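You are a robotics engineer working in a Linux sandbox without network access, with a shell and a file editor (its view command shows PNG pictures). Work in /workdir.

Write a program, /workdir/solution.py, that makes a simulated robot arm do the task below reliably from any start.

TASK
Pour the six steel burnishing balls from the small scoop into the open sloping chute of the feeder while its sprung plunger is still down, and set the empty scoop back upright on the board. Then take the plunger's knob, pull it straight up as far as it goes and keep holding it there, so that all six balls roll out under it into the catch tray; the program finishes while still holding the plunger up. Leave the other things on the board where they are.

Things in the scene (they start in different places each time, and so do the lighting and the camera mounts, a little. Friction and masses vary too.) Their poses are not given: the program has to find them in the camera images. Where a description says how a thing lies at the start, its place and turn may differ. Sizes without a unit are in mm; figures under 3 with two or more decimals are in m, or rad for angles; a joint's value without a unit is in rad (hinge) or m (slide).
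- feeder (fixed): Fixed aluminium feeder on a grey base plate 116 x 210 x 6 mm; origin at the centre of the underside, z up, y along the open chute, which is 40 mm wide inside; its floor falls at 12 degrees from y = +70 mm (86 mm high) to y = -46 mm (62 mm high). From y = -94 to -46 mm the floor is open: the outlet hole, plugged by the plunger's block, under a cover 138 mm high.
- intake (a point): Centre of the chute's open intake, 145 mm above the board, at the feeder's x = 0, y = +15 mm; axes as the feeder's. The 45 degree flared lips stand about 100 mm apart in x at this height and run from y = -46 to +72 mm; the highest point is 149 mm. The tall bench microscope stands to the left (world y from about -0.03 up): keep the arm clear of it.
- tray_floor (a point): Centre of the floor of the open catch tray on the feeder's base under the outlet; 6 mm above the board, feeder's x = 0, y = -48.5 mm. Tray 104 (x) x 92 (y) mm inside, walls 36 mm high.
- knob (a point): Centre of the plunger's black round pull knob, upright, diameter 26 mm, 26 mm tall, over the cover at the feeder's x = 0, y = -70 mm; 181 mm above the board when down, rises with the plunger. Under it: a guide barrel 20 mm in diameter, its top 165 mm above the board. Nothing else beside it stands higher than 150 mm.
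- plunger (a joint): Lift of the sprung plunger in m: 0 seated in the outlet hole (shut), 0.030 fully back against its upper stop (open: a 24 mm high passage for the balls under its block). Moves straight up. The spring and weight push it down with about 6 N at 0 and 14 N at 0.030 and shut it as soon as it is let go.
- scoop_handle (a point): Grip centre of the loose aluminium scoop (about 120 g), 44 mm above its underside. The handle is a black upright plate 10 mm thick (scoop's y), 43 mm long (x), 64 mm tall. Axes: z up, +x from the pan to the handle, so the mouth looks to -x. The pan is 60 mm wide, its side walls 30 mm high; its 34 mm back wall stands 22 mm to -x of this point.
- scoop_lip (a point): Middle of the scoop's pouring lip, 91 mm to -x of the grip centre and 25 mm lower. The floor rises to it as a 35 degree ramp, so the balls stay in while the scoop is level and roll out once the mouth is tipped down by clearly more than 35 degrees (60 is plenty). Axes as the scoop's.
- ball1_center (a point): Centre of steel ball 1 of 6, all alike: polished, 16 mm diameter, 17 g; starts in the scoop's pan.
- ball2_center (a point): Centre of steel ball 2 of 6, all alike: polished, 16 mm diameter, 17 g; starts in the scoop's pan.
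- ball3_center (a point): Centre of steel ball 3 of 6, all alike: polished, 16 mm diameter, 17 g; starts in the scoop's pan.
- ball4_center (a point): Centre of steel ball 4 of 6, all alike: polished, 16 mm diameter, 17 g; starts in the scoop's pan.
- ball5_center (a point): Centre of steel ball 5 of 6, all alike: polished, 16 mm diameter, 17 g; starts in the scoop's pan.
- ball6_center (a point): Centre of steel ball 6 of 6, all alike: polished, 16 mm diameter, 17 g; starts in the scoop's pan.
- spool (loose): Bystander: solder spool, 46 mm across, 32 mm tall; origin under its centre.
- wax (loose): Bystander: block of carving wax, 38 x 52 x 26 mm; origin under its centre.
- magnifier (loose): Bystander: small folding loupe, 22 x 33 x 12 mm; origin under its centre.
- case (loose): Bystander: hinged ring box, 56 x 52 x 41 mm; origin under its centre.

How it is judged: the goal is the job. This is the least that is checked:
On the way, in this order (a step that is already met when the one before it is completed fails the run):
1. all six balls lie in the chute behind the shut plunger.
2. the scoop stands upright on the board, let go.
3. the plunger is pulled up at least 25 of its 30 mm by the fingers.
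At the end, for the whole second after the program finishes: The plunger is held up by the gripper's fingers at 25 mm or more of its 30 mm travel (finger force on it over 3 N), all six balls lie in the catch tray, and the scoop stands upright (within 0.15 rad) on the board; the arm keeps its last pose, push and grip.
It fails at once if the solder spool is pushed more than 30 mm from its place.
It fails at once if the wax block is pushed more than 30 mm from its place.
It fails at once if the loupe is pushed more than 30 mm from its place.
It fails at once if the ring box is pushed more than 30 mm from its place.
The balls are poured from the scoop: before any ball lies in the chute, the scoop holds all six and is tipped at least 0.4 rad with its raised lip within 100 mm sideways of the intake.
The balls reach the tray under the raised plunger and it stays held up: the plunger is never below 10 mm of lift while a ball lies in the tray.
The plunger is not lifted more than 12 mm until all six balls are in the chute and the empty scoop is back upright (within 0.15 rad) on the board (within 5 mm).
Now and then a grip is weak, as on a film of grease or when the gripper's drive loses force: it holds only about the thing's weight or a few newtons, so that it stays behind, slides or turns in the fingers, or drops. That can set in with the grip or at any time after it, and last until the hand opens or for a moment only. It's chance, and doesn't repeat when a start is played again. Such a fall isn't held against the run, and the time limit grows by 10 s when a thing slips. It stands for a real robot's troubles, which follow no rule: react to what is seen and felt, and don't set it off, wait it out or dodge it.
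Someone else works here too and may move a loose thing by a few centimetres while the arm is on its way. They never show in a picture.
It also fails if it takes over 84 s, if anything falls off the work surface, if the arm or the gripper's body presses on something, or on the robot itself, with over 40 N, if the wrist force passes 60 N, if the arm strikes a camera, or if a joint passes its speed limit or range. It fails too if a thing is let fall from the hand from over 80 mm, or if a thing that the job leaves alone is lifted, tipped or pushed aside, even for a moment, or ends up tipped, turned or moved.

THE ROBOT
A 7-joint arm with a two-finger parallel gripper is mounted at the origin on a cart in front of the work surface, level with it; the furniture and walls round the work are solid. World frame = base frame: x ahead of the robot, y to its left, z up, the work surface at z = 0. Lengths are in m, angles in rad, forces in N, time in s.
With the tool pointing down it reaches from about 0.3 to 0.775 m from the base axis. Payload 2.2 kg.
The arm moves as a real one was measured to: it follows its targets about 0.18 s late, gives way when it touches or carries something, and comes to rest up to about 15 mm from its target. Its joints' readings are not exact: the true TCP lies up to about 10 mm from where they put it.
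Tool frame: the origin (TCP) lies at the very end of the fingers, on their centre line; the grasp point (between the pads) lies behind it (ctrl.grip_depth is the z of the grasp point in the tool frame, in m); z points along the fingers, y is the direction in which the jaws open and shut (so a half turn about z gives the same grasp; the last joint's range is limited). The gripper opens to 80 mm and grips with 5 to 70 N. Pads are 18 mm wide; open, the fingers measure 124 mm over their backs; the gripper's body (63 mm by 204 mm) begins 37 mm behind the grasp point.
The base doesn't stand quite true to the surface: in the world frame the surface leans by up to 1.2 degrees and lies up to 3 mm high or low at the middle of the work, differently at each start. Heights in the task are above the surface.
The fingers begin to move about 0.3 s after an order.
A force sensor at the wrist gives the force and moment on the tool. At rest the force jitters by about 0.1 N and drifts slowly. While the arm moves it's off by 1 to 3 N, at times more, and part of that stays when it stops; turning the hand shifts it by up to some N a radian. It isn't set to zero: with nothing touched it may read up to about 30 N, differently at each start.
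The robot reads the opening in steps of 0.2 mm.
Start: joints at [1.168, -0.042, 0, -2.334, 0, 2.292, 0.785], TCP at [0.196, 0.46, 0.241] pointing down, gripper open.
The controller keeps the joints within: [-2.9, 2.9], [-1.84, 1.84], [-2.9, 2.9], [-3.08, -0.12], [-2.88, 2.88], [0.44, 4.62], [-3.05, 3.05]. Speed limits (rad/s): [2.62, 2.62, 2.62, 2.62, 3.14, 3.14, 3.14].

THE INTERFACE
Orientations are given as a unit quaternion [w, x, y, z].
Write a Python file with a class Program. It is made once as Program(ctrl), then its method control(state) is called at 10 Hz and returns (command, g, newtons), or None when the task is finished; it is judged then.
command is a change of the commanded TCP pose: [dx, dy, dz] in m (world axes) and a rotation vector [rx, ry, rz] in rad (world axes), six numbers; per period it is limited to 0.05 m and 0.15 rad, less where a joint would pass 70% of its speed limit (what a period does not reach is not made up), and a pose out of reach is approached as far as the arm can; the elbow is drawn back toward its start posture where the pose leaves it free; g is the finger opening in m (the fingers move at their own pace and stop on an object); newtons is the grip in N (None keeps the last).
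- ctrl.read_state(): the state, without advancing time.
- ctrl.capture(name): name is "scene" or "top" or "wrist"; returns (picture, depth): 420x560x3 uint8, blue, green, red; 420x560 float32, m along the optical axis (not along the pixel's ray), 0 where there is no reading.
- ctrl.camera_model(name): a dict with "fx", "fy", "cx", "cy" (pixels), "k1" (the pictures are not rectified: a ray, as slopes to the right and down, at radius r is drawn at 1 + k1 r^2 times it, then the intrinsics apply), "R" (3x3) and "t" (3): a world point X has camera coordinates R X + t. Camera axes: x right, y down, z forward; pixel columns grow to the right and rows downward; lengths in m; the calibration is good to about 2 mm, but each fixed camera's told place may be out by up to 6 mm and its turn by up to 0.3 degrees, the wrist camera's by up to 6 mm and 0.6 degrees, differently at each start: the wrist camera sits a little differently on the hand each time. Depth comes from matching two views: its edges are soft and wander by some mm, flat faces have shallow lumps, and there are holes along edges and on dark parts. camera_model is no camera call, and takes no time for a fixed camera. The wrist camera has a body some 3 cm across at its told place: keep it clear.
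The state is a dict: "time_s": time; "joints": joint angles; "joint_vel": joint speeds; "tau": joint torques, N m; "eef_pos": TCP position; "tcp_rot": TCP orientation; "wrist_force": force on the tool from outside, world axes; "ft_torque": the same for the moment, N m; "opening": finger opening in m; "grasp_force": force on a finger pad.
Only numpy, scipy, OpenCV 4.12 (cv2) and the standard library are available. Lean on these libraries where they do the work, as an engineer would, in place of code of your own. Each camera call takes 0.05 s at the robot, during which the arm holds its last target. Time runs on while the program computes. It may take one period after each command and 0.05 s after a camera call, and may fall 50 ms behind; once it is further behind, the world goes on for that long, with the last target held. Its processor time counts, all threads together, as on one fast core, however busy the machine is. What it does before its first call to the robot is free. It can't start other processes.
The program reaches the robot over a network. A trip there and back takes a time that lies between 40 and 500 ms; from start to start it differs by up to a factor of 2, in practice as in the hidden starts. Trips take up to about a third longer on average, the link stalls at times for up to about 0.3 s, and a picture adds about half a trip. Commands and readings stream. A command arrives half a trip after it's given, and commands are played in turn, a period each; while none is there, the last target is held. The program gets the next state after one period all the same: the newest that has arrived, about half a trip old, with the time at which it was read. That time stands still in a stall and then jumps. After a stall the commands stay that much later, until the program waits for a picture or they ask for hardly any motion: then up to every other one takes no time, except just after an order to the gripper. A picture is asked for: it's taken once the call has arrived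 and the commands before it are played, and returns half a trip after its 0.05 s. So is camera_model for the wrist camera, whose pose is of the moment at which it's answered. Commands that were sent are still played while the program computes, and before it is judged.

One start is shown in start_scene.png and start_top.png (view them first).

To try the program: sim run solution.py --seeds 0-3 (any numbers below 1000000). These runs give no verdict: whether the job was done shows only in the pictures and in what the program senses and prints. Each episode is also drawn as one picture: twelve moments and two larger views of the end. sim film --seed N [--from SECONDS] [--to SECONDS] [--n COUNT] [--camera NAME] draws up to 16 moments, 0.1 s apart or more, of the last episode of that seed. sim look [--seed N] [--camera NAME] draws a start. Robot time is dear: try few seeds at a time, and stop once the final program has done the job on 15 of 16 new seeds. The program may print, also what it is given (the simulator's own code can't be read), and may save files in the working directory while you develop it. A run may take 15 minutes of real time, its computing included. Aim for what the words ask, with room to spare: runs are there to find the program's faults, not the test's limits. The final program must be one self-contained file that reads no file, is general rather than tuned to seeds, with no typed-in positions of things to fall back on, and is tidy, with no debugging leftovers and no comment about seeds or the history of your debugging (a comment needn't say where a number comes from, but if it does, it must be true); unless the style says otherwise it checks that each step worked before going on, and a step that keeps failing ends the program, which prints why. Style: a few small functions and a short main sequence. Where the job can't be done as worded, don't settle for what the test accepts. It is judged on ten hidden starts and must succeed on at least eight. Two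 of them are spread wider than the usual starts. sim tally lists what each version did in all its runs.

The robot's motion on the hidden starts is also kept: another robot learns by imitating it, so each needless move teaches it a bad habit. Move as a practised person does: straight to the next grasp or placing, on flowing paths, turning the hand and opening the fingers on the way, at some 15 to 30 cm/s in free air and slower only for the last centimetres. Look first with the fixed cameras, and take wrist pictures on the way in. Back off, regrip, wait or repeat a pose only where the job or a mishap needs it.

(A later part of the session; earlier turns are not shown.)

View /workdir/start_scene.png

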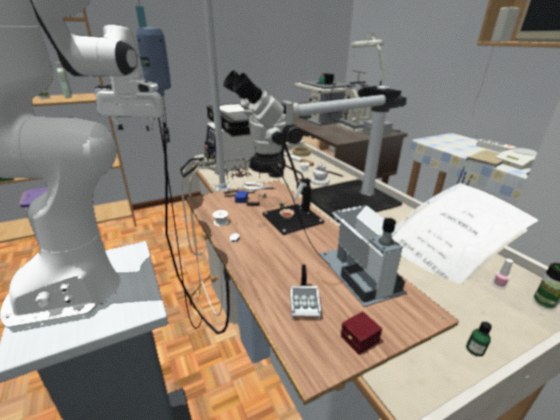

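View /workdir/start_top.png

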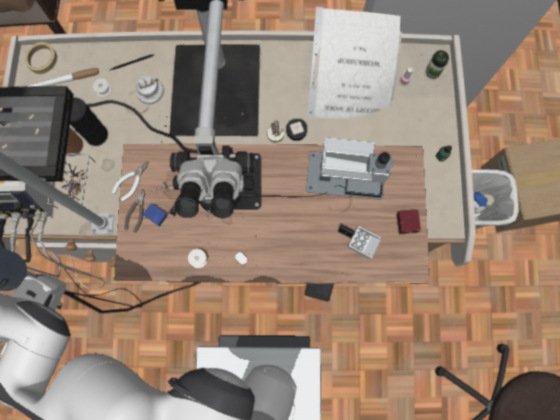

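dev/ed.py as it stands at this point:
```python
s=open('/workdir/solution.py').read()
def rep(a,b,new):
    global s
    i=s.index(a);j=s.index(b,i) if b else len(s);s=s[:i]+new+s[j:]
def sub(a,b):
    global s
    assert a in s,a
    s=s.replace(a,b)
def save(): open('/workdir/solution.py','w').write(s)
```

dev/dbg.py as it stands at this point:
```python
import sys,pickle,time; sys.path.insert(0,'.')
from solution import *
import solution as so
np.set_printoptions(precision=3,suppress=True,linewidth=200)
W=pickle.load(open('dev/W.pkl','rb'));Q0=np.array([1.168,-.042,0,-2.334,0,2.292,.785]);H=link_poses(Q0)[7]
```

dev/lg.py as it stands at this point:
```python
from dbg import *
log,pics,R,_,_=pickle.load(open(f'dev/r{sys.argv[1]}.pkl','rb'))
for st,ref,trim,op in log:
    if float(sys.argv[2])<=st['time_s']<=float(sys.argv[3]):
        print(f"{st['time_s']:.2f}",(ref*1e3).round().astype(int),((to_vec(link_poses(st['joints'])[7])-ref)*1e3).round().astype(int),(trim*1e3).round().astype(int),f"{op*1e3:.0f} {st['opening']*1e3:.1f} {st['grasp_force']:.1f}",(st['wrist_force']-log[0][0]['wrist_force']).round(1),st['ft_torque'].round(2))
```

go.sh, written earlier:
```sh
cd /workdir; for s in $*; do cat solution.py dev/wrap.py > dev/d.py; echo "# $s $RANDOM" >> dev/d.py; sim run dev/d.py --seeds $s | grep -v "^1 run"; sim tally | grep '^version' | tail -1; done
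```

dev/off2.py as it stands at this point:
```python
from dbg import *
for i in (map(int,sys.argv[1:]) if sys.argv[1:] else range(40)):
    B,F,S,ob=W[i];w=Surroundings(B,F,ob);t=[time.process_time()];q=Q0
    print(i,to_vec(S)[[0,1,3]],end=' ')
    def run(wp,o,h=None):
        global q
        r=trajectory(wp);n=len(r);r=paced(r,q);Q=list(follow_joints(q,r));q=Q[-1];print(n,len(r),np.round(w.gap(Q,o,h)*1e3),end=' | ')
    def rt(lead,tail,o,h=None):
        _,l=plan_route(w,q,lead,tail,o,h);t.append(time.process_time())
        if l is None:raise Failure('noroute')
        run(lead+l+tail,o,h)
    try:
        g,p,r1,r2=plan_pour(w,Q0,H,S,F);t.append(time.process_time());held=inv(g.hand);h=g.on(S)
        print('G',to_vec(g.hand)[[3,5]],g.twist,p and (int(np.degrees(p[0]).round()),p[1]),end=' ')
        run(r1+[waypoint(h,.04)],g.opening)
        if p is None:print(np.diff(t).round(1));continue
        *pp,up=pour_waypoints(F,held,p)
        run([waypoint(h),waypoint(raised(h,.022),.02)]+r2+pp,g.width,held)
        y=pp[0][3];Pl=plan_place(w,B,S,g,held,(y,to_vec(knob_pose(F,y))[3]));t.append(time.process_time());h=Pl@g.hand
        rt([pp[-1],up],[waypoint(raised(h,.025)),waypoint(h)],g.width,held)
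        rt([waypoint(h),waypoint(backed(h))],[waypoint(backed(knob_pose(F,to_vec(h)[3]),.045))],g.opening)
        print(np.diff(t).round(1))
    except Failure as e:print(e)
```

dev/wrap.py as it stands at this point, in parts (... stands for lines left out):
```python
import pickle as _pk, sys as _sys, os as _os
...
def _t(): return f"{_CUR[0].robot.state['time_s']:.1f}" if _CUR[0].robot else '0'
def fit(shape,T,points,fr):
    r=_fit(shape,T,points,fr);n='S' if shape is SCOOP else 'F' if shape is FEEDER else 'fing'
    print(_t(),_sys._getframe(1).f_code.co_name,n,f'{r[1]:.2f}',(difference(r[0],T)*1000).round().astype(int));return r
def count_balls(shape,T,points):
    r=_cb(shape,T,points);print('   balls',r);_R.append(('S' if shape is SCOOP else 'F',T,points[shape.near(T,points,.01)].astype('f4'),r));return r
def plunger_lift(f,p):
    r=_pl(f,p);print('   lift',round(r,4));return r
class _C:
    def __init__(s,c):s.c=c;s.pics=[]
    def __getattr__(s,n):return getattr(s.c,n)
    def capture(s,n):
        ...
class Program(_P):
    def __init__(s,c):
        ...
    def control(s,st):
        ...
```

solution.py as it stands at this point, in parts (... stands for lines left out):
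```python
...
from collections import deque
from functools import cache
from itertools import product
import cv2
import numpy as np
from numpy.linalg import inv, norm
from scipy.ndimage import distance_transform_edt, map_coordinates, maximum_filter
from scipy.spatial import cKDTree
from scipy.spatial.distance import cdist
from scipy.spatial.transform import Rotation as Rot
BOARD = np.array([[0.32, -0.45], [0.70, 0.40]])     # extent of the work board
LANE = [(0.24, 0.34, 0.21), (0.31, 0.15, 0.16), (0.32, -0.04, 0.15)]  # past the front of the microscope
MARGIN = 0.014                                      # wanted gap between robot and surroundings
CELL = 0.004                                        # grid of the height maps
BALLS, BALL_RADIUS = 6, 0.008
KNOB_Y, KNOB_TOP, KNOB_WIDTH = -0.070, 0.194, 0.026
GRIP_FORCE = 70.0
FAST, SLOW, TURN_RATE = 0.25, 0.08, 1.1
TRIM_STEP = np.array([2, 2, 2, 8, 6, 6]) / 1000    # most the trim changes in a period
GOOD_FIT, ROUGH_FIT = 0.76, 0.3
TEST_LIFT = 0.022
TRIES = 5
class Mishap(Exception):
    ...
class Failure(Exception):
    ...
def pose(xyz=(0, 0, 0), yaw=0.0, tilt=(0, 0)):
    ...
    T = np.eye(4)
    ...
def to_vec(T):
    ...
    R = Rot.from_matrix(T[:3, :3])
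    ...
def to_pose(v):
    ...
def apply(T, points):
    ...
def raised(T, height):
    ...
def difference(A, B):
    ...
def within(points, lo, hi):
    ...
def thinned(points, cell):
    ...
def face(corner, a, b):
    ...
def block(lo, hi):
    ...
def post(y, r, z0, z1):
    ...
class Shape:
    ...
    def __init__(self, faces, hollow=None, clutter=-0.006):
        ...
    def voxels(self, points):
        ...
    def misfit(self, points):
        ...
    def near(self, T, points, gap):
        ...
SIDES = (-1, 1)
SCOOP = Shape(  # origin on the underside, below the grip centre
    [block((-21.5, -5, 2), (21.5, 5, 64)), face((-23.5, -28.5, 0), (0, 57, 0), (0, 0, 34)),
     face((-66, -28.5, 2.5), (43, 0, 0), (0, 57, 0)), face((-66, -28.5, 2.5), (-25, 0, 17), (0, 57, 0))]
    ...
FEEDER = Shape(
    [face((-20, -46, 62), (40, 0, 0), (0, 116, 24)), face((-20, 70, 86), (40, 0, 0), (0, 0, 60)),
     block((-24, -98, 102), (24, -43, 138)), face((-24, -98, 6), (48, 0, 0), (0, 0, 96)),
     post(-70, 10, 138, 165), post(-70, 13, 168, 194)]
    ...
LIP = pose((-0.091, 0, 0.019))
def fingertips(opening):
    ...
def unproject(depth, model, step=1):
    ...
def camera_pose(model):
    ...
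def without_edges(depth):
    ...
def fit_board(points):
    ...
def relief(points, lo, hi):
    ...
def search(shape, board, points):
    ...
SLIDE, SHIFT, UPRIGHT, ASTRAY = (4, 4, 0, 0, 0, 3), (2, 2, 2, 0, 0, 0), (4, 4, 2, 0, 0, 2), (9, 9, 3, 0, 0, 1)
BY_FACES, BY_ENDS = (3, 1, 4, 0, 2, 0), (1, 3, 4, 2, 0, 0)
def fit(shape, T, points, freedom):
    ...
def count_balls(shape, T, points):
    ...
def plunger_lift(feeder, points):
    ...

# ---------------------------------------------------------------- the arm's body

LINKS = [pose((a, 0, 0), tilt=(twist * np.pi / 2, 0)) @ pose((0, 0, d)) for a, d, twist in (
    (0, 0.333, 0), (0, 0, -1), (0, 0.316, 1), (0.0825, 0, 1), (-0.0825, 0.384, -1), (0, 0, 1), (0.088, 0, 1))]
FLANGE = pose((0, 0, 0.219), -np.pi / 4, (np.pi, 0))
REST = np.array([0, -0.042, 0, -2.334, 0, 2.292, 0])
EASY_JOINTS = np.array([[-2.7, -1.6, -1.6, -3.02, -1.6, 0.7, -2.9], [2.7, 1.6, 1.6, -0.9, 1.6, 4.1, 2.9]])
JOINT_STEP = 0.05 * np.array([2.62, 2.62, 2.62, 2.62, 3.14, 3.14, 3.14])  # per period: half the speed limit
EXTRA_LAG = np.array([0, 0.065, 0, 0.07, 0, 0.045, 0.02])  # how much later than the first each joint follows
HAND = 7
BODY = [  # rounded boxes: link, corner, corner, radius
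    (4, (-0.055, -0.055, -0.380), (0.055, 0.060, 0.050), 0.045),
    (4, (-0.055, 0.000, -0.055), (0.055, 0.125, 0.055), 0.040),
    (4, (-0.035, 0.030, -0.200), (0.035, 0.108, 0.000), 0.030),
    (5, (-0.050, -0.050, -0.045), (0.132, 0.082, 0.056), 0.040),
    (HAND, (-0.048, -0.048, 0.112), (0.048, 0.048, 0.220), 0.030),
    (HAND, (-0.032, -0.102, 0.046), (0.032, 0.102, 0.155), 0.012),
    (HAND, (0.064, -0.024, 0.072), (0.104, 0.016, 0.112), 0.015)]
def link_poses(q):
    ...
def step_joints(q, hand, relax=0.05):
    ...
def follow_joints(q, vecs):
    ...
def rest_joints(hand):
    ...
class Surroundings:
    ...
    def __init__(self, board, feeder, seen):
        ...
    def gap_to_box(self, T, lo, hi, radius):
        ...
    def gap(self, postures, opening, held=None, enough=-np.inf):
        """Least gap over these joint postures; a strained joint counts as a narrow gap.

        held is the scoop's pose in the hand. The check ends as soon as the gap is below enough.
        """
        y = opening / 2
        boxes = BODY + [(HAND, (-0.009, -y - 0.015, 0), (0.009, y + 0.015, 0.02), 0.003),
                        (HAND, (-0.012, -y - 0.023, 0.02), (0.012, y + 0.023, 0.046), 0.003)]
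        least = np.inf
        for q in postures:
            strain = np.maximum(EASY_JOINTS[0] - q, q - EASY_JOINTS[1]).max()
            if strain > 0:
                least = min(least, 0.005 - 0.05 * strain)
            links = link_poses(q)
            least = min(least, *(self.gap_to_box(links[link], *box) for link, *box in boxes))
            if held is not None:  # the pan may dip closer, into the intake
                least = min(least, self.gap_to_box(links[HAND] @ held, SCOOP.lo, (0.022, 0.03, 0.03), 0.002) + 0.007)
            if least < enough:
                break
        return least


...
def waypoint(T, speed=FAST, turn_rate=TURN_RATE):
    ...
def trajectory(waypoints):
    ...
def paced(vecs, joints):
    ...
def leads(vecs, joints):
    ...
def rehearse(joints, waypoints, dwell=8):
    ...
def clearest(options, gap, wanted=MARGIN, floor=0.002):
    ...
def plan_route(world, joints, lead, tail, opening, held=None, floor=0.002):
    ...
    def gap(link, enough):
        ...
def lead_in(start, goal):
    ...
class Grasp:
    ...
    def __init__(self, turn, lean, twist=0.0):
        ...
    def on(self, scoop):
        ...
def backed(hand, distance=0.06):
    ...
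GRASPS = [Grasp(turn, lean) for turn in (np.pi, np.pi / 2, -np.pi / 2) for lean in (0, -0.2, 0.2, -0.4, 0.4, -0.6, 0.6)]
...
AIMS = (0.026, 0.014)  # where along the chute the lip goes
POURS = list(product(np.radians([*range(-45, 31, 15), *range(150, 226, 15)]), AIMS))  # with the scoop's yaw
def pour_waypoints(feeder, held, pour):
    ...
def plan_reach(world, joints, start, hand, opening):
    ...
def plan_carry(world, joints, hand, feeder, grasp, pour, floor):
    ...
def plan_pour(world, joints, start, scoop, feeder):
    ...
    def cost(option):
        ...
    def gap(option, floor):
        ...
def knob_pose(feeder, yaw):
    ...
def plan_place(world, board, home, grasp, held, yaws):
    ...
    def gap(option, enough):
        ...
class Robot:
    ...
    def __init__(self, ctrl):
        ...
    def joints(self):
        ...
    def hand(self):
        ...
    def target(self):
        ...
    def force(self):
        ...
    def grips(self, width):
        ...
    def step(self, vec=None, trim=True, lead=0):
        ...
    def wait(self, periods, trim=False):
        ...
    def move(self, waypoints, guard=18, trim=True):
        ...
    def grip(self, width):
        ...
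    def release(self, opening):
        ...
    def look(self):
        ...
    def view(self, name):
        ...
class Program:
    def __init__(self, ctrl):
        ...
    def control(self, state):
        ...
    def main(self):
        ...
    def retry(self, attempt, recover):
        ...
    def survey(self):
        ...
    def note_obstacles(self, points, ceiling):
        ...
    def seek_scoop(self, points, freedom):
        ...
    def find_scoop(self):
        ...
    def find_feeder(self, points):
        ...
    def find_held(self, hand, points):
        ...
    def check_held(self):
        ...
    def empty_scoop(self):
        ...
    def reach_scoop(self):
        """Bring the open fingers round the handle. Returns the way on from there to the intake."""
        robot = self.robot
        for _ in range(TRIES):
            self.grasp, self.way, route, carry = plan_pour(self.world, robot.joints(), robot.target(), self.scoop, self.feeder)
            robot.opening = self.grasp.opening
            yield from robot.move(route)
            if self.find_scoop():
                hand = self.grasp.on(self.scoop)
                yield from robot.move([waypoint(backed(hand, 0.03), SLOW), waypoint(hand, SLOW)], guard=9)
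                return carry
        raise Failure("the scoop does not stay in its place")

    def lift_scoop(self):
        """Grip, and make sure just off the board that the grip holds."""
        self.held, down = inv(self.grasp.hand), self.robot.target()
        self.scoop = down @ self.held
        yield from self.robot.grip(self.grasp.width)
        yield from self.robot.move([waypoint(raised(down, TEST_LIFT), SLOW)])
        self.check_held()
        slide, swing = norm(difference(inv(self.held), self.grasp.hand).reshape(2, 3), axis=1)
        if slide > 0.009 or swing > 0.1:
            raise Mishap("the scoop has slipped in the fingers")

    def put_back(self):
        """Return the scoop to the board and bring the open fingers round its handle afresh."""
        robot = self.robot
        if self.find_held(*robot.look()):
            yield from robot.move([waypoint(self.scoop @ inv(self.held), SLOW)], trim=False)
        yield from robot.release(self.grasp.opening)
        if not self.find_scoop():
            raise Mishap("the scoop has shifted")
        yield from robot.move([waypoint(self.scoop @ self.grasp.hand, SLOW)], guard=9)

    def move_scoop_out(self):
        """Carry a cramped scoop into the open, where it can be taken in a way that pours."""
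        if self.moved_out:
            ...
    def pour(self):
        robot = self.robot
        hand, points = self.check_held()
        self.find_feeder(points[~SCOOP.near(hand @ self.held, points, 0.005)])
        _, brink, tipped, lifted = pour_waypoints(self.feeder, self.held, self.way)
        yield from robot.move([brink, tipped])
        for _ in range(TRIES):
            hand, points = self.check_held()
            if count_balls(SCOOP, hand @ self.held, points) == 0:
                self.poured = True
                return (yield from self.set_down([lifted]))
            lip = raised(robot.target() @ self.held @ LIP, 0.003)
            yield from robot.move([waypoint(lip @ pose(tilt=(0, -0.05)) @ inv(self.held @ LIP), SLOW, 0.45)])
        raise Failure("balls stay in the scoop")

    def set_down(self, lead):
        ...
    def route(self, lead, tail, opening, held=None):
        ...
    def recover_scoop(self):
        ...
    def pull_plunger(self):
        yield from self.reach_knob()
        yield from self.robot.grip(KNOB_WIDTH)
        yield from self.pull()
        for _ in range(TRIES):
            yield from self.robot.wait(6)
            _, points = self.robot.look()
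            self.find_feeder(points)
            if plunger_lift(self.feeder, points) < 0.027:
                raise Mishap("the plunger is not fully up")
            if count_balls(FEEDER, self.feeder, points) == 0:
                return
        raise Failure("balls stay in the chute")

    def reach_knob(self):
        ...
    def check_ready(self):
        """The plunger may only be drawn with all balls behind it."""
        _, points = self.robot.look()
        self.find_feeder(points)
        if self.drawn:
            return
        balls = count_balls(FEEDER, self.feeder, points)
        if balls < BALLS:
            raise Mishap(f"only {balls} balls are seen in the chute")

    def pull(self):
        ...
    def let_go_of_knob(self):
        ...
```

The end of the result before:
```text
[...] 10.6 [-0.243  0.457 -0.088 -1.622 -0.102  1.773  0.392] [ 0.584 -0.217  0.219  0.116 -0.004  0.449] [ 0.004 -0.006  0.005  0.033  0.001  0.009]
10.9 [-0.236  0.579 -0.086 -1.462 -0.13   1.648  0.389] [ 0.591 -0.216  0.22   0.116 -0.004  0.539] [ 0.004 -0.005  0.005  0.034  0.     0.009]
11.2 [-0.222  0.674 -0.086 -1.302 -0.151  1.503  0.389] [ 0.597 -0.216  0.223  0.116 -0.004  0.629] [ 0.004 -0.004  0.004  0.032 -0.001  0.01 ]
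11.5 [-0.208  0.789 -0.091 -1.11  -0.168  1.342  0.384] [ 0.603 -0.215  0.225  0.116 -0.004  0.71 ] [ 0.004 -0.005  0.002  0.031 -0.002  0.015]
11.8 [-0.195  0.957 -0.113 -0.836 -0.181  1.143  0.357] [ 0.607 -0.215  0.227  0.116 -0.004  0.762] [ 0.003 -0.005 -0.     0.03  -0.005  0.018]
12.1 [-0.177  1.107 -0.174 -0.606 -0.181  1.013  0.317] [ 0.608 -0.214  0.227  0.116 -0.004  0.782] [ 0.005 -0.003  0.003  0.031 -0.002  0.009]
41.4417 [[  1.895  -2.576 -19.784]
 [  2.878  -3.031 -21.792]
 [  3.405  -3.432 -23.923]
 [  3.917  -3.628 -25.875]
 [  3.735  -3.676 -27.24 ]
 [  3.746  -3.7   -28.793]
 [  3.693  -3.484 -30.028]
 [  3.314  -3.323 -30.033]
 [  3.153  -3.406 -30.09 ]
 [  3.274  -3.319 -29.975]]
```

```bash
cd /workdir && export OMP_NUM_THREADS=1 OPENBLAS_NUM_THREADS=1 && cat > dev/e17.py <<'E'
from ed import *
sub("1.6, -0.9, 1.6","1.6, -1.08, 1.6")
sub("0.005 - 0.05 * strain","0.005 * np.exp(-15 * strain)")
rep("        self.held, down = inv(self.grasp.hand), self.robot","    def put_back",'''        robot = self.robot
        self.held, down = inv(self.grasp.hand), robot.target()
        self.scoop = down @ self.held
        yield from robot.grip(self.grasp.width)
        gripped = inv(robot.hand()) @ self.scoop
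        yield from robot.move([waypoint(raised(down, TEST_LIFT), SLOW)])
        self.check_held()
        slip = difference(down @ self.held, down @ gripped)
        if abs(slip[2]) > 0.007 or norm(slip[3:]) > 0.12:
            raise Mishap("the scoop has slipped in the fingers")

''')
save()
E
(cd dev; python3 e17.py); sed -i 's/_,l=plan_route(w,q,lead,tail,o,h)/_,l=plan_route(w,q,lead,tail,o,h,-.015)/' dev/off2.py; python3 dev/off2.py > dev/o5.txt; cat dev/o5.txt
```

```text
0 [ 0.369 -0.229  2.052] G [-1.571  0.   ] 0.0 (195, 0.026) 48 48 35.0 | 47 47 17.0 | 20 21 19.0 | 18 18 23.0 | [0.4 0.1 0.1 0.1]
1 [ 0.358 -0.244  2.716] G [-1.571  0.   ] 0.0 (210, 0.026) 48 48 23.0 | 47 47 16.0 | 21 22 19.0 | 19 19 23.0 | [0.5 0.1 0.  0. ]
2 [ 0.503 -0.125  0.703] G [1.571 0.2  ] 0.0 (0, 0.026) 60 60 8.0 | 50 50 11.0 | 22 22 21.0 | 18 18 13.0 | [1.2 0.2 0.1 0.1]
3 [ 0.482 -0.24  -0.745] G [3.142 0.   ] 0.0 (-30, 0.026) 50 51 18.0 | 49 49 12.0 | 22 22 19.0 | 19 19 23.0 | [0.5 0.2 0.2 0.1]
4 [ 0.436 -0.172 -1.571] G [3.142 0.   ] 0.0 (-30, 0.026) 47 47 25.0 | 50 50 16.0 | 23 23 19.0 | 16 16 12.0 | [0.4 0.1 0.1 0. ]
5 [ 0.406 -0.199 -1.736] G [-1.571 -0.2  ] 0.0 (195, 0.026) 48 51 9.0 | 45 45 9.0 | 23 23 18.0 | 18 18 13.0 | [9.8 0.2 0.1 0.1]
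6 [ 0.426 -0.334 -1.754] G [3.142 0.   ] 0.0 (225, 0.026) 52 52 18.0 | 45 45 12.0 | 21 22 17.0 | 18 18 23.0 | [0.4 0.1 0.1 0.1]
7 [ 0.449 -0.205  0.237] G [1.571 0.   ] 0.0 (-15, 0.026) 48 48 20.0 | 49 49 17.0 | 23 23 17.0 | 17 17 14.0 | [0.6 0.1 0.1 0. ]
8 [ 0.429 -0.258  0.855] G [1.571 0.   ] 0.0 (30, 0.026) 50 51 29.0 | 50 50 16.0 | 25 26 19.0 | 17 17 23.0 | [0.4 0.1 0.1 0.1]
9 [ 0.385 -0.25  -1.83 ] G [3.142 0.   ] 0.0 (225, 0.026) 49 49 22.0 | 46 46 15.0 | 21 23 17.0 | 17 17 16.0 | [0.3 0.2 0.1 0.1]
10 [ 0.406 -0.154  2.772] G [ 3.142 -0.2  ] 0.0 (195, 0.026) 45 45 33.0 | 46 46 18.0 | 20 22 19.0 | 19 19 23.0 | [2.  0.2 0.1 0.1]
11 [ 0.401 -0.282 -2.068] G [3.142 0.   ] 0.0 (195, 0.026) 50 50 34.0 | 45 45 15.0 | 20 21 16.0 | 17 17 14.0 | [0.5 0.2 0.1 0.1]
12 [ 0.476 -0.301 -0.317] G [ 1.571 -0.4  ] 0.0 (15, 0.026) 53 55 15.0 | 53 53 15.0 | 26 26 18.0 | 15 15 16.0 | [1.4 0.1 0.1 0. ]
13 [ 0.498 -0.063  0.858] G [3.142 0.6  ] 0.0 None 57 57 13.0 | [0.4]
14 [ 0.497 -0.224  1.321] G [1.571 0.   ] 0.0 (30, 0.026) 50 52 28.0 | 48 48 15.0 | 22 22 18.0 | 20 20 14.0 | [0.5 0.1 0.  0. ]
15 [ 0.39  -0.194  2.807] G [-1.571  0.   ] 0.0 (210, 0.026) 47 47 24.0 | 47 47 15.0 | 21 22 19.0 | 18 18 16.0 | [0.6 0.1 0.1 0. ]
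16 [ 0.428 -0.18  -1.425] G [3.142 0.   ] 0.0 (-30, 0.026) 47 47 14.0 | 49 49 15.0 | 23 23 18.0 | 17 17 12.0 | [0.4 0.2 0.1 0.1]
17 [ 0.442 -0.129  2.358] G [-1.571  0.   ] 0.0 (225, 0.026) 46 46 14.0 | 49 49 15.0 | 23 24 18.0 | 19 19 17.0 | [1.6 0.2 0.1 0.1]
18 [ 0.518 -0.33   1.455] G [-1.571 -0.4  ] 0.0 (150, 0.026) 53 54 14.0 | 50 50 16.0 | 25 25 15.0 | 15 15 15.0 | [3.1 0.1 0.1 0.1]
19 [ 0.443 -0.084 -1.456] G [1.571 0.   ] 0.0 (210, 0.026) 47 47 11.0 | 46 46 12.0 | 24 24 17.0 | 19 19 23.0 | [3.6 0.4 0.3 0.1]
20 [ 0.468 -0.179  1.507] G [1.571 0.   ] 0.0 (195, 0.026) 57 57 25.0 | 73 73 14.0 | 21 22 15.0 | 22 22 23.0 | [8.8 0.2 0.1 0.1]
21 [ 0.472 -0.157  3.194] G [-1.571  0.   ] 0.0 (225, 0.026) 51 51 12.0 | 47 47 16.0 | 22 22 17.0 | 18 18 16.0 | [3.3 0.2 0.1 0.1]
22 [ 0.42  -0.197  0.625] G [-1.571  0.   ] 0.0 (30, 0.026) 47 47 27.0 | 50 50 15.0 | 24 24 17.0 | 18 18 23.0 | [0.8 0.2 0.1 0.1]
23 [ 0.449 -0.12   0.951] G [-1.571 -0.4  ] 0.0 (180, 0.026) 48 53 21.0 | 55 77 18.0 | 20 22 23.0 | 17 17 23.0 | [2.6 0.2 0.1 0.1]
24 [ 0.458 -0.191  0.066] G [ 3.142 -0.2  ] 0.0 (-30, 0.026) 58 58 10.0 | 49 49 11.0 | 26 26 18.0 | 17 17 15.0 | [3.  0.3 0.1 0.1]
25 [ 0.449 -0.199  0.224] G [1.571 0.4  ] 0.0 (15, 0.026) 48 48 18.0 | 50 50 12.0 | 23 23 19.0 | 17 19 12.0 | [2.9 0.2 0.1 0.1]
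26 [ 0.456 -0.282 -0.731] G [ 1.571 -0.4  ] 0.0 (15, 0.026) 51 54 22.0 | 51 51 17.0 | 24 24 16.0 | 15 15 13.0 | [4.3 0.1 0.  0. ]
27 [ 0.515 -0.079  2.579] G [-1.571 -0.6  ] 0.0 (30, 0.014) 48 57 19.0 | 56 59 17.0 | 25 32 19.0 | 20 32 15.0 | [3.5 0.3 0.1 0.1]
28 [ 0.414 -0.26  -1.877] G [ 3.142 -0.2  ] 0.0 (195, 0.026) 50 51 26.0 | 46 47 18.0 | 22 24 19.0 | 18 18 23.0 | [1.7 0.2 0.1 0.1]
29 [ 0.38  -0.218  1.326] G [-1.571  0.   ] 0.0 (30, 0.026) 47 47 30.0 | 49 49 14.0 | 25 25 19.0 | 18 18 23.0 | [1.5 0.2 0.1 0.1]
30 [ 0.46  -0.169  0.917] G [-1.571 -0.4  ] 0.0 (150, 0.026) 48 49 21.0 | 53 62 17.0 | 20 21 17.0 | 18 18 23.0 | [4.8 0.2 0.1 0.1]
31 [ 0.474 -0.303 -0.951] G [-1.571  0.2  ] 0.0 (-45, 0.026) 60 60 16.0 | 50 50 12.0 | 34 39 16.0 | 19 19 23.0 | [1.3 0.3 0.1 0.1]
32 [ 0.424 -0.19   2.519] G [-1.571  0.   ] 0.0 (225, 0.026) 47 47 27.0 | 48 48 13.0 | 21 22 17.0 | 17 17 13.0 | [1.  0.2 0.1 0.1]
33 [ 0.498 -0.398 -1.52 ] G [1.571 0.   ] 0.0 (180, 0.026) 56 56 38.0 | 51 52 17.0 | 26 26 20.0 | 19 19 13.0 | [0.9 0.2 0.2 0.1]
34 [ 0.367 -0.334 -2.752] G [3.142 0.   ] 0.0 (180, 0.026) 52 52 26.0 | 47 47 18.0 | 21 22 22.0 | 17 17 14.0 | [0.6 0.2 0.1 0.1]
35 [ 0.386 -0.248  3.228] G [-1.571  0.   ] 0.0 (180, 0.026) 49 49 32.0 | 45 45 17.0 | 20 22 22.0 | 17 17 23.0 | [0.6 0.2 0.1 0.1]
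36 [ 0.392 -0.19   1.689] G [-1.571  0.   ] 0.0 (15, 0.026) 47 47 37.0 | 49 49 17.0 | 24 24 18.0 | 20 20 23.0 | [0.5 0.2 0.1 0.1]
37 [ 0.364 -0.243 -2.764] G [ 3.142 -0.2  ] 0.0 (195, 0.026) 48 49 32.0 | 46 47 17.0 | 22 23 19.0 | 18 18 23.0 | [0.7 0.1 0.  0. ]
38 [ 0.43  -0.308 -0.727] G [-1.571  0.   ] 0.0 (-15, 0.026) 58 58 30.0 | 49 49 17.0 | 40 47 17.0 | 17 17 23.0 | [0.7 0.1 0.1 0.1]
39 [ 0.374 -0.208  3.124] G [-1.571  0.   ] 0.0 (210, 0.026) 47 47 30.0 | 46 46 18.0 | 21 23 19.0 | 17 17 12.0 | [0.4 0.1 0.  0. ]
```

```bash
cd /workdir && export OMP_NUM_THREADS=1 OPENBLAS_NUM_THREADS=1 && cat > dev/cb3.py <<'E'
from dbg import *
import glob
for f in (['dev/r%s.pkl'%a for a in sys.argv[1:]] or glob.glob('dev/r[0-9]*.pkl')):
  log,pics,R,_,_=pickle.load(open(f,'rb'))
  for n,T,points,r in R:
    shape=SCOOP if n=='S' else FEEDER
    local = apply(inv(T), points);local = thinned(local[within(local, *shape.hollow)], 0.0015);local = local[shape.tree.query(local)[0] > 0.004]
    centres = local - (0, 0, BALL_RADIUS);distance = cdist(centres, local);votes = (abs(distance - BALL_RADIUS) < 0.0012) & (local[:, 2] > centres[:, 2:]);o=[]
    while votes.size and votes.sum(axis=1).max() >= 5:
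        best = votes.sum(axis=1).argmax();o.append((int(votes[best].sum()),*map(int,centres[best]*1e3)));votes[:, distance[best] < 1.25 * BALL_RADIUS] = False;votes[norm(centres - centres[best], axis=1) < 1.5 * BALL_RADIUS] = False
    if o:print(f[4:],n,r,*o)
E
python3 dev/cb3.py
```

```text
r5228.pkl F 6 (96, 0, -17, 74) (73, 12, -8, 76) (71, -3, -41, 71) (63, 12, -42, 70) (59, 14, -25, 74) (57, -10, -28, 73)
r2688.pkl F 6 (94, 0, -17, 75) (70, -11, -29, 73) (65, -11, -40, 83) (64, 13, -27, 73) (51, 13, -40, 70) (45, -4, -41, 71)
r9465.pkl F 6 (92, 1, -11, 76) (89, 2, -31, 72) (72, -9, -21, 73) (61, -11, -42, 69) (58, 13, -42, 70) (54, 14, -19, 74)
r1969.pkl F 6 (89, -2, -27, 73) (77, -11, -15, 75) (72, 12, -9, 77) (66, -12, -41, 70) (62, 13, -41, 71) (54, 12, -25, 74)
r312.pkl F 5 (88, -8, -26, 72) (80, 3, -15, 74) (69, 3, -36, 78) (47, -9, -41, 69) (45, 12, -27, 74) (23, 15, -43, 70)
r312.pkl F 6 (91, -9, -27, 73) (80, 3, -16, 76) (65, 2, -35, 78) (53, -9, -42, 70) (49, 14, -27, 73) (25, 12, -42, 70)
r6334.pkl F 6 (94, 0, -13, 76) (80, 9, -40, 70) (77, -8, -27, 73) (61, -6, -42, 69) (53, 14, -12, 77) (41, 15, -28, 74)
r6334.pkl F 0 (5, -16, -34, 68)
r1899.pkl S 0 (12, -59, -23, 11) (7, -31, 2, 6) (7, -75, -24, 14) (6, -33, -24, 13)
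r1899.pkl F 6 (93, 0, -16, 75) (85, -10, -6, 77) (84, -10, -28, 72) (66, -3, -41, 69) (64, 14, -42, 70) (51, 13, -26, 73)
r2263.pkl F 6 (95, -3, -13, 76) (84, -9, -41, 69) (76, -9, -27, 73) (71, 13, -11, 75) (63, 13, -27, 74) (53, 11, -41, 70)
r3232.pkl F 6 (96, 4, -13, 76) (78, -11, -10, 76) (77, -10, -41, 70) (66, -10, -27, 73) (63, 13, -42, 71) (59, 13, -25, 73)
r4284.pkl F 6 (92, -11, -11, 76) (75, 13, -28, 73) (73, -10, -42, 70) (72, 4, -14, 75) (64, -10, -27, 73) (62, 8, -43, 70)
r145.pkl F 6 (88, -2, -15, 76) (76, 12, -11, 76) (71, -4, -42, 70) (65, -11, -28, 74) (64, 12, -41, 71) (53, 11, -26, 73)
```

```bash
cd /workdir && export OMP_NUM_THREADS=1 OPENBLAS_NUM_THREADS=1 && cat > dev/e18.py <<'E'
from ed import *
rep("def count_balls","def plunger_lift",'''def find_balls(shape, T, points):
    """Centres of the balls seen in a thing's hollow: each foreign point is tried as the top of a ball."""
    local = apply(inv(T), points)
    local = thinned(local[within(local, *shape.hollow)], 0.0015)
    local = local[shape.tree.query(local)[0] > 0.004]
    centres = local - (0, 0, BALL_RADIUS)
    distance = cdist(centres, local)
    votes = (abs(distance - BALL_RADIUS) < 0.0012) & (local[:, 2] > centres[:, 2:])
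    found = []
    while votes.size and votes.sum(axis=1).max() >= 20:
        best = votes.sum(axis=1).argmax()
        votes[:, distance[best] < 1.25 * BALL_RADIUS] = False
        votes[norm(centres - centres[best], axis=1) < 1.5 * BALL_RADIUS] = False
        found.append(centres[best])
    return found


def piled(ball):
    """Whether a ball in the chute lies on top of others."""
    return ball[2] - np.interp(ball[1], (-0.046, 0.070), (0.062, 0.086)) > 1.5 * BALL_RADIUS


''')
sub("if count_balls(SCOOP, hand @ self.held, points) == 0:","if not find_balls(SCOOP, hand @ self.held, points):")
sub("if count_balls(FEEDER, self.feeder, points) == 0:","if not find_balls(FEEDER, self.feeder, points):")
sub('''        balls = count_balls(FEEDER, self.feeder, points)
        if balls < BALLS:
            raise Mishap(f"only {balls} balls are seen in the chute")''','''        balls = find_balls(FEEDER, self.feeder, points)
        if len(balls) + any(map(piled, balls)) < BALLS:  # a pile may hide one
            raise Mishap(f"only {len(balls)} balls are seen in the chute")''')
save()
E
(cd dev; python3 e18.py); sed -i "s/count_balls/find_balls/g; s/print('   balls',r)/print('   balls',len(r))/; s/astype('f4'),r))/astype('f4'),len(r)))/" dev/wrap.py; bash dev/go.sh 9 15 16 17 18 19 | grep -v "drawn\|printed\|__init__"
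```

```text
seed 9: ran (25.02 s, 1.71 s of it while the program computed)
  peaks (forces smoothed over 0.04 s; joint_speed as a share of its limit): {'wrist_N': 22.05, 'joint_speed': 0.55}
    0.0 survey F 0.75 [-17   3   0   1   0  98]
    0.0 survey S 0.66 [-14  -8   0   2   1 187]
    5.6 find_scoop S 0.95 [  17    2    4   -1   -1 -121]
    8.2 find_held S 0.99 [  2   0  -6 -17 -45   0]
    10.3 find_held S 0.99 [0 0 0 0 0 0]
    10.3 find_feeder F 0.93 [-2 -8 -2  1  0 50]
    12.8 find_held S 0.91 [ 0  1  0 -1  2  0]
       balls 0
    16.6 find_scoop S 0.89 [ 5 -3 -3  0  0 21]
    19.3 find_feeder F 0.90 [-10   2   3   0   0 -15]
       balls 6
    23.6 find_feeder F 0.97 [0 1 2 0 0 1]
       lift 0.0298
       balls 0
    Done: the balls have left the chute and the plunger is held up.
    tag 4238 grasp [ 3.1 -0.2] (np.float64(3.4033920413889427), 0.026) F [ 0.622 -0.241]
version 16, dev/d.py: 1 runs, on seeds 9; peak wrist force 22 N, highest fall 40 mm, largest shift of a thing to be left alone 0 mm
seed 15: ran (26.51 s, 2.1 s of it while the program computed)
  peaks (forces smoothed over 0.04 s; joint_speed as a share of its limit): {'wrist_N': 19.84, 'joint_speed': 0.56}
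    0.0 survey F 0.72 [-10  -4   0   0   0  13]
    0.0 survey S 0.74 [-11  -5   0  -1  -3 186]
    6.1 find_scoop S 0.98 [ 17   1   5   1   1 -78]
    9.4 find_held S 1.00 [ -1   2   1  -7 -34  -1]
    11.8 find_held S 0.99 [ 0  0  0 -1  0  0]
    11.8 find_feeder F 0.93 [-3 -3  1  0 -1 44]
    14.2 find_held S 1.00 [0 0 0 2 0 2]
       balls 0
    18.3 find_scoop S 0.99 [ -3   4  -1   0   1 -75]
    20.9 find_feeder F 0.89 [ -2  -5   0   0   0 -21]
       balls 5
    25.1 find_feeder F 0.96 [0 0 1 0 0 8]
       lift 0.0298
       balls 0
    Done: the balls have left the chute and the plunger is held up.
    tag 1902 grasp [ 1.6 -0.2] (np.float64(0.2617993877991494), 0.026) F [ 0.611 -0.285]
version 17, dev/d.py: 1 runs, on seeds 15; peak wrist force 20 N, highest fall 50 mm, largest shift of a thing to be left alone 0 mm
seed 16: ran (25.32 s, 1.96 s of it while the program computed)
  peaks (forces smoothed over 0.04 s; joint_speed as a share of its limit): {'wrist_N': 20.21, 'joint_speed': 0.51}
    0.0 survey F 0.72 [ -7   7   0   0   0 -65]
    0.0 survey S 0.82 [  3   4   0   0   0 -41]
    5.8 find_scoop S 0.65 [  9  -7   7   0   0 -40]
    5.8 seek_scoop S 0.98 [ 1  3  7  0  0 14]
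    8.4 find_held S 0.92 [ 0  0 -5  2 18  0]
    10.7 find_held S 0.94 [-1  0  0 -7  5  3]
    10.7 find_feeder F 0.90 [ 9 -1 -2  0  0 34]
    13.4 find_held S 0.98 [ 0  0 -1  1 -1 -2]
       balls 0
    17.4 find_scoop S 0.99 [  1  -1  -3   0   0 -14]
    19.6 find_feeder F 0.89 [ -4   2   3   0   0 -18]
       balls 6
    23.9 find_feeder F 0.96 [ 1  0  1  0  0 11]
       lift 0.03
       balls 0
    Done: the balls have left the chute and the plunger is held up.
    tag 4616 grasp [-1.6 -0.4] (np.float64(2.6179938779914944), 0.026) F [ 0.602 -0.184]
version 18, dev/d.py: 1 runs, on seeds 16; peak wrist force 20 N, highest fall 57 mm, largest shift of a thing to be left alone 0 mm
seed 17: ran (35.86 s, 1.9 s of it while the program computed)
  peaks (forces smoothed over 0.04 s; joint_speed as a share of its limit): {'wrist_N': 18.98, 'joint_speed': 0.51}
    0.0 survey F 0.73 [ -7   1   0  -1  -2 154]
    0.0 survey S 0.75 [   1   -3    0    1    2 -167]
    5.0 find_scoop S 0.96 [  6  -3   1   0   0 -16]
    7.7 find_held S 1.00 [  0  -1  -1 -10  -1   0]
    10.0 find_held S 0.98 [1 1 0 0 0 0]
    10.0 find_feeder F 0.95 [ 5 -5  1  0  0 26]
    At 10.8 s: the grip gave way.
    11.0 find_held S 0.82 [ -1   1  -3 -13 -21  -1]
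    15.3 find_scoop S 0.99 [-3  6  3  0  0 21]
    16.5 find_scoop S 0.93 [-1  0 -3  0  0 -8]
    19.2 find_held S 0.95 [ 2  0 -6  1  0  0]
    21.5 find_held S 0.98 [0 0 0 2 3 0]
    21.5 find_feeder F 0.94 [ 4 -7  0  0  0 -2]
    23.8 find_held S 0.96 [0 0 0 0 0 0]
       balls 0
    27.6 find_scoop S 0.93 [ -5   1   0   0   0 -17]
    30.4 find_feeder F 0.89 [  2   0   1   0   0 -12]
       balls 6
    34.5 find_feeder F 0.96 [ 0  0  1  0  0 -3]
       lift 0.0302
       balls 0
    Done: the balls have left the chute and the plunger is held up.
    tag 10655 grasp [3.1 0. ] (np.float64(-0.5235987755982988), 0.026) F [ 0.561 -0.31 ]
version 19, dev/d.py: 1 runs, on seeds 17; peak wrist force 19 N, highest fall 60 mm, largest shift of a thing to be left alone 0 mm
seed 18: ran (28.82 s, 2.17 s of it while the program computed)
  peaks (forces smoothed over 0.04 s; joint_speed as a share of its limit): {'wrist_N': 20.8, 'joint_speed': 0.36}
    0.0 survey F 0.74 [-9 -1  0 -1  0 39]
    0.0 survey S 0.71 [ -7 -12   0  -4  -1 194]
    6.2 find_scoop S 1.00 [ 10   9   7   2   0 -86]
    At 8.2 s: the grip gave way.
    8.3 find_held S 1.00 [-3 -1 -2 -1  1  0]
    9.5 find_scoop S 1.00 [ 2  0  0  0  0 -6]
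    11.6 find_held S 1.00 [-2  0 -1 -3  3  0]
    13.7 find_held S 1.00 [ 0  0  0  3  2 -1]
    13.7 find_feeder F 0.85 [-4 -8  1 -1  0 24]
    16.2 find_held S 0.99 [0 0 0 0 0 0]
       balls 0
    20.1 find_scoop S 1.00 [  0  -3   0   0   0 -12]
    23.0 find_feeder F 0.89 [-4 -2  0  0  0 -6]
       balls 6
    27.4 find_feeder F 0.96 [ 0 -1  1  0  0 -3]
       lift 0.0301
       balls 0
    Done: the balls have left the chute and the plunger is held up.
    tag 4521 grasp [-1.6  0.2] (np.float64(3.9269908169872414), 0.026) F [ 0.616 -0.324]
version 20, dev/d.py: 1 runs, on seeds 18; peak wrist force 21 N, highest fall 49 mm, largest shift of a thing to be left alone 0 mm
seed 19: ran (31.05 s, 7.1 s of it while the program computed)
  peaks (forces smoothed over 0.04 s; joint_speed as a share of its limit): {'wrist_N': 36.39, 'joint_speed': 0.68}
    0.0 survey F 0.73 [-11   0   0   0   0  42]
    0.0 survey S 0.75 [ -5  -2   0   0   0 -16]
    11.0 find_scoop S 0.99 [13  1  7  0  0  3]
    14.0 find_held S 1.00 [  2  -2  -6   2 -16   0]
    19.6 find_scoop S 1.00 [ -4   0  -3   0   0 -20]
    22.5 find_held S 1.00 [-3 -1 -6  1  3  0]
    24.3 find_held S 1.00 [ 1  0  0 -3 -1  1]
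    24.3 find_feeder F 0.96 [  8  -4   0   0   0 -23]
    26.9 find_held S 1.00 [ 0  0  0  0  0 -1]
       balls 0
    At 28.8 s: the hand ran into something.
    29.0 find_held S 0.97 [  0  -4   3 -77   8  12]
    Stopped: the hand ran into something.
    tag 3399 grasp [-1.6  0. ] (np.float64(3.6651914291880923), 0.026) F [ 0.55  -0.206]
version 21, dev/d.py: 1 runs, on seeds 19; peak wrist force 36 N, highest fall 40 mm, largest shift of a thing to be left alone 0 mm
```

```bash
cd /workdir && export OMP_NUM_THREADS=1 OPENBLAS_NUM_THREADS=1 && python3 dev/lg.py 3399 26.5 32 | cut -c1-140; python3 dev/cb3.py 1902;  python3 dev/lg.py 10655 10.3 12 | cut -c1-140; sim film --seed 19 --from 27 --to 31 --n 12 --camera scene; ls -t pics | head -3
```

```text
26.50 [ 534 -191  232 1906  910   -5] [  -8   -3   -1   -9 -118    8] [ 17  -6  11 -23 -39 -30] 0 42.3 70.0 [-0.  -0.3 -0.9] [ 0.27 -1.27 -0
26.60 [ 532 -192  234 1906  900   -5] [ -5  -1  -4 -14 -77  11] [ 16  -6  11 -19 -39 -35] 0 42.3 70.0 [-0.5  0.  -1.1] [ 0.29 -1.31 -0.08]
27.33 [ 528 -193  240 1906  873   -5] [  7   2 -12 -26  13  31] [ 16  -6  12 -14 -38 -40] 0 42.3 70.0 [-0.5  0.2 -1.3] [ 0.32 -1.38 -0.08]
27.43 [ 522 -195  250 1906  830   -5] [ 13   5 -22 -26  56  31] [ 16  -6  12 -10 -37 -46] 0 42.3 70.0 [-0.2  0.4 -1.4] [ 0.33 -1.39 -0.09]
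27.53 [ 513 -198  263 1906  776   -5] [ 21   7 -33 -24 110  30] [ 16  -6  12 -10 -37 -46] 0 42.3 70.0 [-0.1  0.3 -2.3] [ 0.37 -1.44 -0.11]
27.62 [ 504 -198  276 1893  717   -5] [ 30   5 -42  -8 162  30] [ 16  -6  12 -10 -37 -46] 0 42.3 70.0 [-0.1  0.3 -2.6] [ 0.37 -1.44 -0.11]
27.73 [ 494 -194  291 1858  651   -5] [ 40  -3 -48  31 204  37] [ 16  -6  12 -10 -37 -46] 0 42.3 70.0 [ 0.2  0.1 -2.1] [ 0.38 -1.44 -0.09]
27.82 [ 482 -186  304 1804  578   -5] [ 49 -15 -49  88 242  45] [ 16  -6  12 -10 -37 -46] 0 42.3 70.0 [-0.3  0.2 -2.5] [ 0.34 -1.38 -0.04]
27.93 [ 470 -176  310 1742  508   -6] [ 54 -27 -36 141 257  52] [ 16  -6  12 -10 -37 -46] 0 42.3 70.0 [ 0.9 -0.4 -1.6] [ 0.3  -1.29 -0.04]
28.03 [ 460 -167  303 1688  447   -6] [ 55 -36 -12 180 257  47] [ 16  -6  12 -10 -37 -46] 0 42.3 70.0 [ 0.6 -0.5 -1.2] [ 0.21 -1.17 -0.03]
28.12 [ 452 -160  286 1641  395   -6] [ 54 -41  19 206 252  39] [ 16  -6  12 -10 -37 -46] 0 42.3 70.0 [ 0.3 -1.1 -0.5] [ 0.15 -1.03 -0.01]
28.22 [ 444 -153  263 1599  347   -7] [ 49 -41  53 205 228  31] [ 16  -6  12 -10 -37 -46] 0 42.3 70.0 [-0.7 -0.4 -0.1] [ 0.06 -0.85 -0.04]
28.33 [ 436 -146  240 1556  300   -7] [ 43 -37  75 190 198  25] [ 16  -6  12 -10 -37 -46] 0 42.3 70.0 [-0.5 -0.7  1.2] [ 0.02 -0.69 -0.05]
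28.43 [ 428 -139  217 1514  252   -7] [ 40 -35  82 185 192  23] [ 16  -6  12 -10 -37 -46] 0 42.3 70.0 [-0.5 -0.1  0.7] [-0.01 -0.65 -0.03]
28.53 [ 421 -132  195 1471  205   -7] [ 39 -33  79 183 195  22] [ 16  -6  12 -10 -37 -46] 0 42.3 70.0 [ 0.4  0.4 -0.8] [-0.05 -0.64 -0.03]
28.63 [ 413 -125  172 1429  157   -8] [ 37 -32  72 181 203  22] [ 16  -6  12 -10 -37 -46] 0 42.3 70.0 [-0.1 -0.2 -1.6] [-0.08 -0.6  -0.02]
28.73 [ 405 -118  149 1386  110   -8] [ 37 -32  69 183 211  23] [ 16  -6  12 -10 -37 -46] 0 42.3 70.3 [ 1.9  0.3 14.9] [-0.65 -1.19  0.22]
28.83 [ 442 -146  213 1527  236   26] [ 0  0 -5  0  0  0] [ 16  -6  12 -10 -37 -46] 0 42.5 70.4 [-0.3 -1.2 19.6] [-0.6  -0.34  0.25]
29.43 [ 439 -144  220 1527  223   21] [ -12   13  -30 -130 -224   10] [ 16  -6  12 -10 -37 -46] 0 42.5 71.6 [-3.4  1.1 32.2] [-0.93 -1.47  0
29.53 [ 431 -138  223 1527  188    5] [  -3    8  -34 -130 -189   26] [ 16  -6  12 -10 -37 -46] 0 42.5 71.1 [-0.6 -0.2 23.8] [-1.12 -1.68  0
29.64 [ 425 -131  193 1418   49   37] [0 0 0 0 0 0] [ 16  -6  12 -10 -37 -46] 0 42.5 70.4 [ 2.2 -1.4 10.8] [-1.16 -1.32  0.05]
r1902.pkl F 5 (79, -2, -42, 71) (74, -10, -28, 73) (72, 12, -10, 76) (71, 12, -33, 82) (57, 4, -24, 75) (18, 15, -43, 71)
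10.38 [ 616 -320  234 2570  -16  425] [  2  -1   5 -32  13 -91] [  4  -2   4  14 -10  18] 0 9.7 69.3 [-1.1 -1.4 -2.1] [ 0.13  0.94 -0.28]
10.48 [ 614 -318  230 2573  -16  460] [   8   -4   10  -30   10 -108] [  4  -3   4  17 -12  20] 0 9.7 69.3 [-0.5 -1.4 -1.8] [ 0.11  0.9  -0.
10.59 [ 611 -316  226 2577  -16  494] [  12   -6   11  -26    4 -110] [  4  -3   5  20 -12  19] 0 9.7 69.3 [-0.3 -1.3 -1.3] [ 0.12  0.94 -0.
10.68 [ 608 -315  223 2580  -16  529] [  14   -7   10  -22    0 -114] [  3  -2   5  22 -12  18] 0 9.9 35.1 [-1.1 -1.  -2. ] [ 0.18  1.06 -0.
10.78 [ 608 -315  228 2580  -16  529] [ 13  -6  -1 -14  -3 -80] [  2  -2   7  22 -11  18] 0 9.9 32.1 [-0.9 -1.1 -1.2] [ 0.14  1.14 -0.31]
11.45 [ 605 -313  238 2574  -16  520] [  6  -4 -23  10 -11  18] [ 1 -1  8 21 -9 16] 0 9.9 32.0 [-1.1 -1.6 -1.7] [ 0.19  1.3  -0.35]
11.55 [ 599 -307  254 2555  -16  497] [ 13 -10 -38  29 -11  42] [ 1 -1  8 21 -9 16] 0 9.9 32.0 [-1.1 -1.1 -3. ] [ 0.28  1.37 -0.32]
11.65 [ 587 -297  271 2524  -16  459] [ 24 -19 -49  59 -12  84] [ 1 -1  8 21 -9 16] 0 9.9 32.0 [-1.3 -1.9 -2.8] [ 0.25  1.32 -0.33]
11.75 [ 573 -285  281 2485  -15  410] [ 37 -31 -48  97 -13 128] [ 1 -1  8 21 -9 16] 0 9.7 70.0 [-0.5 -1.2 -3.3] [ 0.2   1.21 -0.34]
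11.86 [ 558 -273  282 2446  -15  361] [ 47 -40 -32 130 -15 156] [ 1 -1  8 21 -9 16] 0 9.7 70.0 [-0.2 -1.8 -2.4] [ 0.13  1.16 -0.34]
11.96 [ 545 -261  273 2409  -15  315] [ 54 -45  -4 146 -20 166] [ 1 -1  8 21 -9 16] 0 9.7 70.0 [ 0.1 -1.3 -1.5] [ 0.06  1.03 -0.33]
picture: /workdir/pics/part_3_19.png
part_3_19.png
film_68_19.png
film_67_18.png
```

View /workdir/pics/part_3_19.png

```bash
cd /workdir && python3 - <<'E'
import sys;sys.path.insert(0,'dev')
from dbg import *
log,pics,R,models,mount=pickle.load(open('dev/r3399.pkl','rb'))
for st,ref,trim,op in log[-62::3]:print(round(st['time_s'],1),st['joints'],(to_vec(link_poses(st['joints'])[7])*1e3).round(),(trim*1e3).round())
t=np.array([l[0]['time_s'] for l in log]);v=np.array([abs(l[0]['joint_vel']) for l in log])/[2.62,2.62,2.62,2.62,3.14,3.14,3.14];k=v.max(1).argmax();print(t[k],v[k])
E
```

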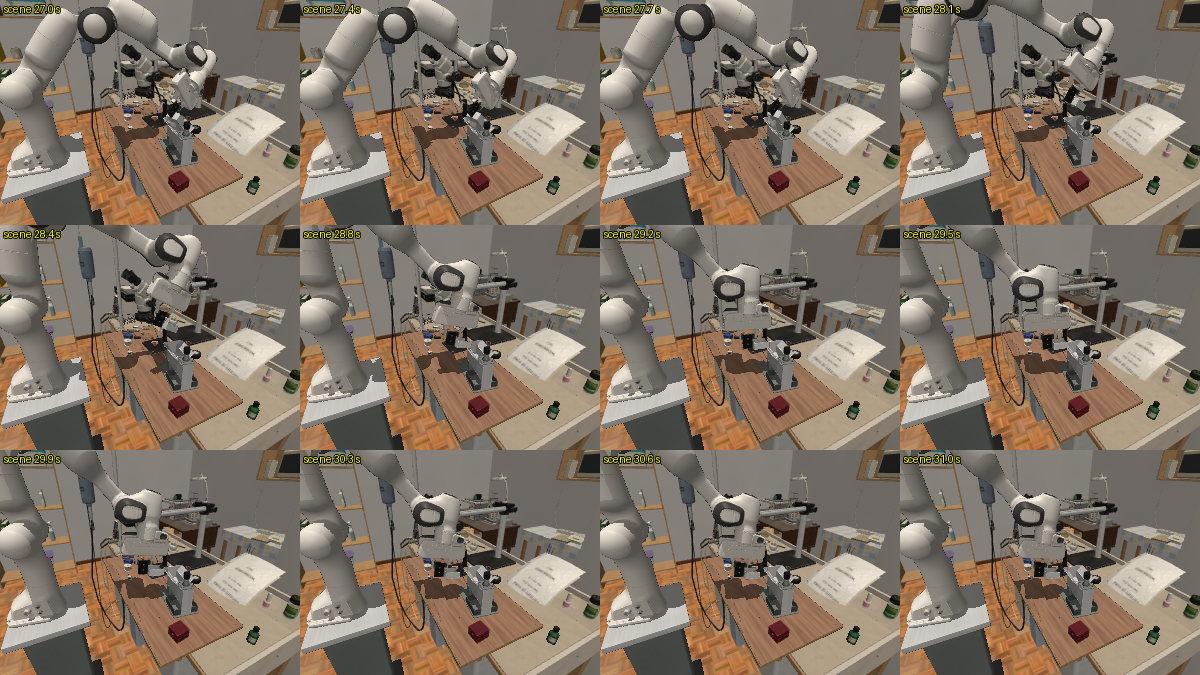

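```text
21.9 [-0.864  0.27   0.361 -2.639 -0.373  2.888 -2.184] [ 383. -173.   49. 2816.   -0.   12.] [ 18.  -5.  13.   6. -44. -72.]
22.2 [-0.84   0.266  0.344 -2.638 -0.323  2.881 -2.226] [ 383. -173.   49. 2817.   -6.    5.] [ 16.  -5.  13.  18. -47. -74.]
22.7 [-0.821  0.228  0.344 -2.638 -0.214  2.84  -2.324] [ 384. -174.   60. 2829.  -14.   -5.] [ 14.  -4.  13.  22. -45. -70.]
23.0 [-0.805  0.147  0.344 -2.633 -0.159  2.77  -2.341] [ 389. -181.   87. 2811.    8.    1.] [ 14.  -4.  13.  22. -45. -70.]
23.3 [-0.749 -0.013  0.334 -2.546 -0.131  2.531 -2.186] [ 412. -190.  163. 2665.   79.    6.] [ 14.  -4.  13.  22. -45. -70.]
23.6 [-0.706 -0.09   0.332 -2.389 -0.133  2.256 -1.948] [ 434. -190.  237. 2445.  139.    0.] [ 14.  -4.  13.  22. -45. -70.]
23.9 [-0.675 -0.063  0.325 -2.219 -0.173  2.027 -1.697] [ 449. -194.  283. 2218.  216.  -10.] [ 14.  -4.  13.  22. -45. -70.]
24.5 [-0.602  0.145  0.271 -2.062 -0.242  1.932 -1.396] [ 473. -204.  242. 1969.  317.  -29.] [ 15.  -4.  14.  16. -42. -65.]
24.8 [-0.58   0.152  0.255 -2.039 -0.249  1.903 -1.378] [ 475. -204.  247. 1957.  334.  -23.] [ 15.  -5.  17.   3. -35. -52.]
25.0 [-0.534  0.204  0.233 -1.978 -0.283  1.839 -1.336] [ 482. -203.  244. 1944.  392.  -19.] [ 15.  -6.  17.  -9. -37. -42.]
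25.4 [-0.465  0.308  0.198 -1.868 -0.324  1.749 -1.28 ] [ 497. -201.  230. 1928.  479.  -15.] [ 15.  -7.  17. -17. -37. -35.]
25.7 [-0.402  0.388  0.159 -1.768 -0.349  1.654 -1.251] [ 507. -200.  226. 1915.  560.  -11.] [ 15.  -7.  16. -22. -39. -30.]
26.0 [-0.336  0.459  0.116 -1.665 -0.37   1.543 -1.242] [ 514. -198.  227. 1911.  648.   -8.] [ 16.  -6.  15. -25. -42. -28.]
26.3 [-0.274  0.528  0.072 -1.56  -0.384  1.433 -1.242] [ 520. -196.  231. 1905.  731.   -3.] [ 16.  -6.  12. -26. -40. -28.]
26.6 [-0.212  0.614  0.026 -1.443 -0.397  1.322 -1.242] [ 527. -193.  231. 1893.  822.    7.] [ 16.  -6.  11. -19. -39. -35.]
27.5 [-0.154  0.686 -0.031 -1.348 -0.401  1.248 -1.251] [ 535. -191.  229. 1882.  886.   25.] [ 16.  -6.  12. -10. -37. -46.]
27.8 [-0.153  0.595 -0.053 -1.416 -0.397  1.304 -1.278] [ 531. -201.  255. 1892.  821.   40.] [ 16.  -6.  12. -10. -37. -46.]
28.1 [-0.172  0.365 -0.079 -1.607 -0.312  1.417 -1.274] [ 506. -200.  305. 1847.  646.   32.] [ 16.  -6.  12. -10. -37. -46.]
28.4 [-0.194  0.134 -0.088 -1.915 -0.175  1.642 -1.148] [ 469. -174.  300. 1699.  444.   16.] [ 16.  -6.  12. -10. -37. -46.]
28.7 [-0.202  0.068 -0.088 -2.219 -0.108  1.981 -1.016] [ 441. -151.  218. 1569.  321.   15.] [ 16.  -6.  12. -10. -37. -46.]
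29.5 [-0.207 -0.093 -0.083 -2.556 -0.061  2.466 -0.854] [ 427. -131.  189. 1397.   -1.   31.] [ 16.  -6.  12. -10. -37. -46.]
18.4083 [0.636 0.001 0.665 0.012 0.054 0.065 0.002]
```

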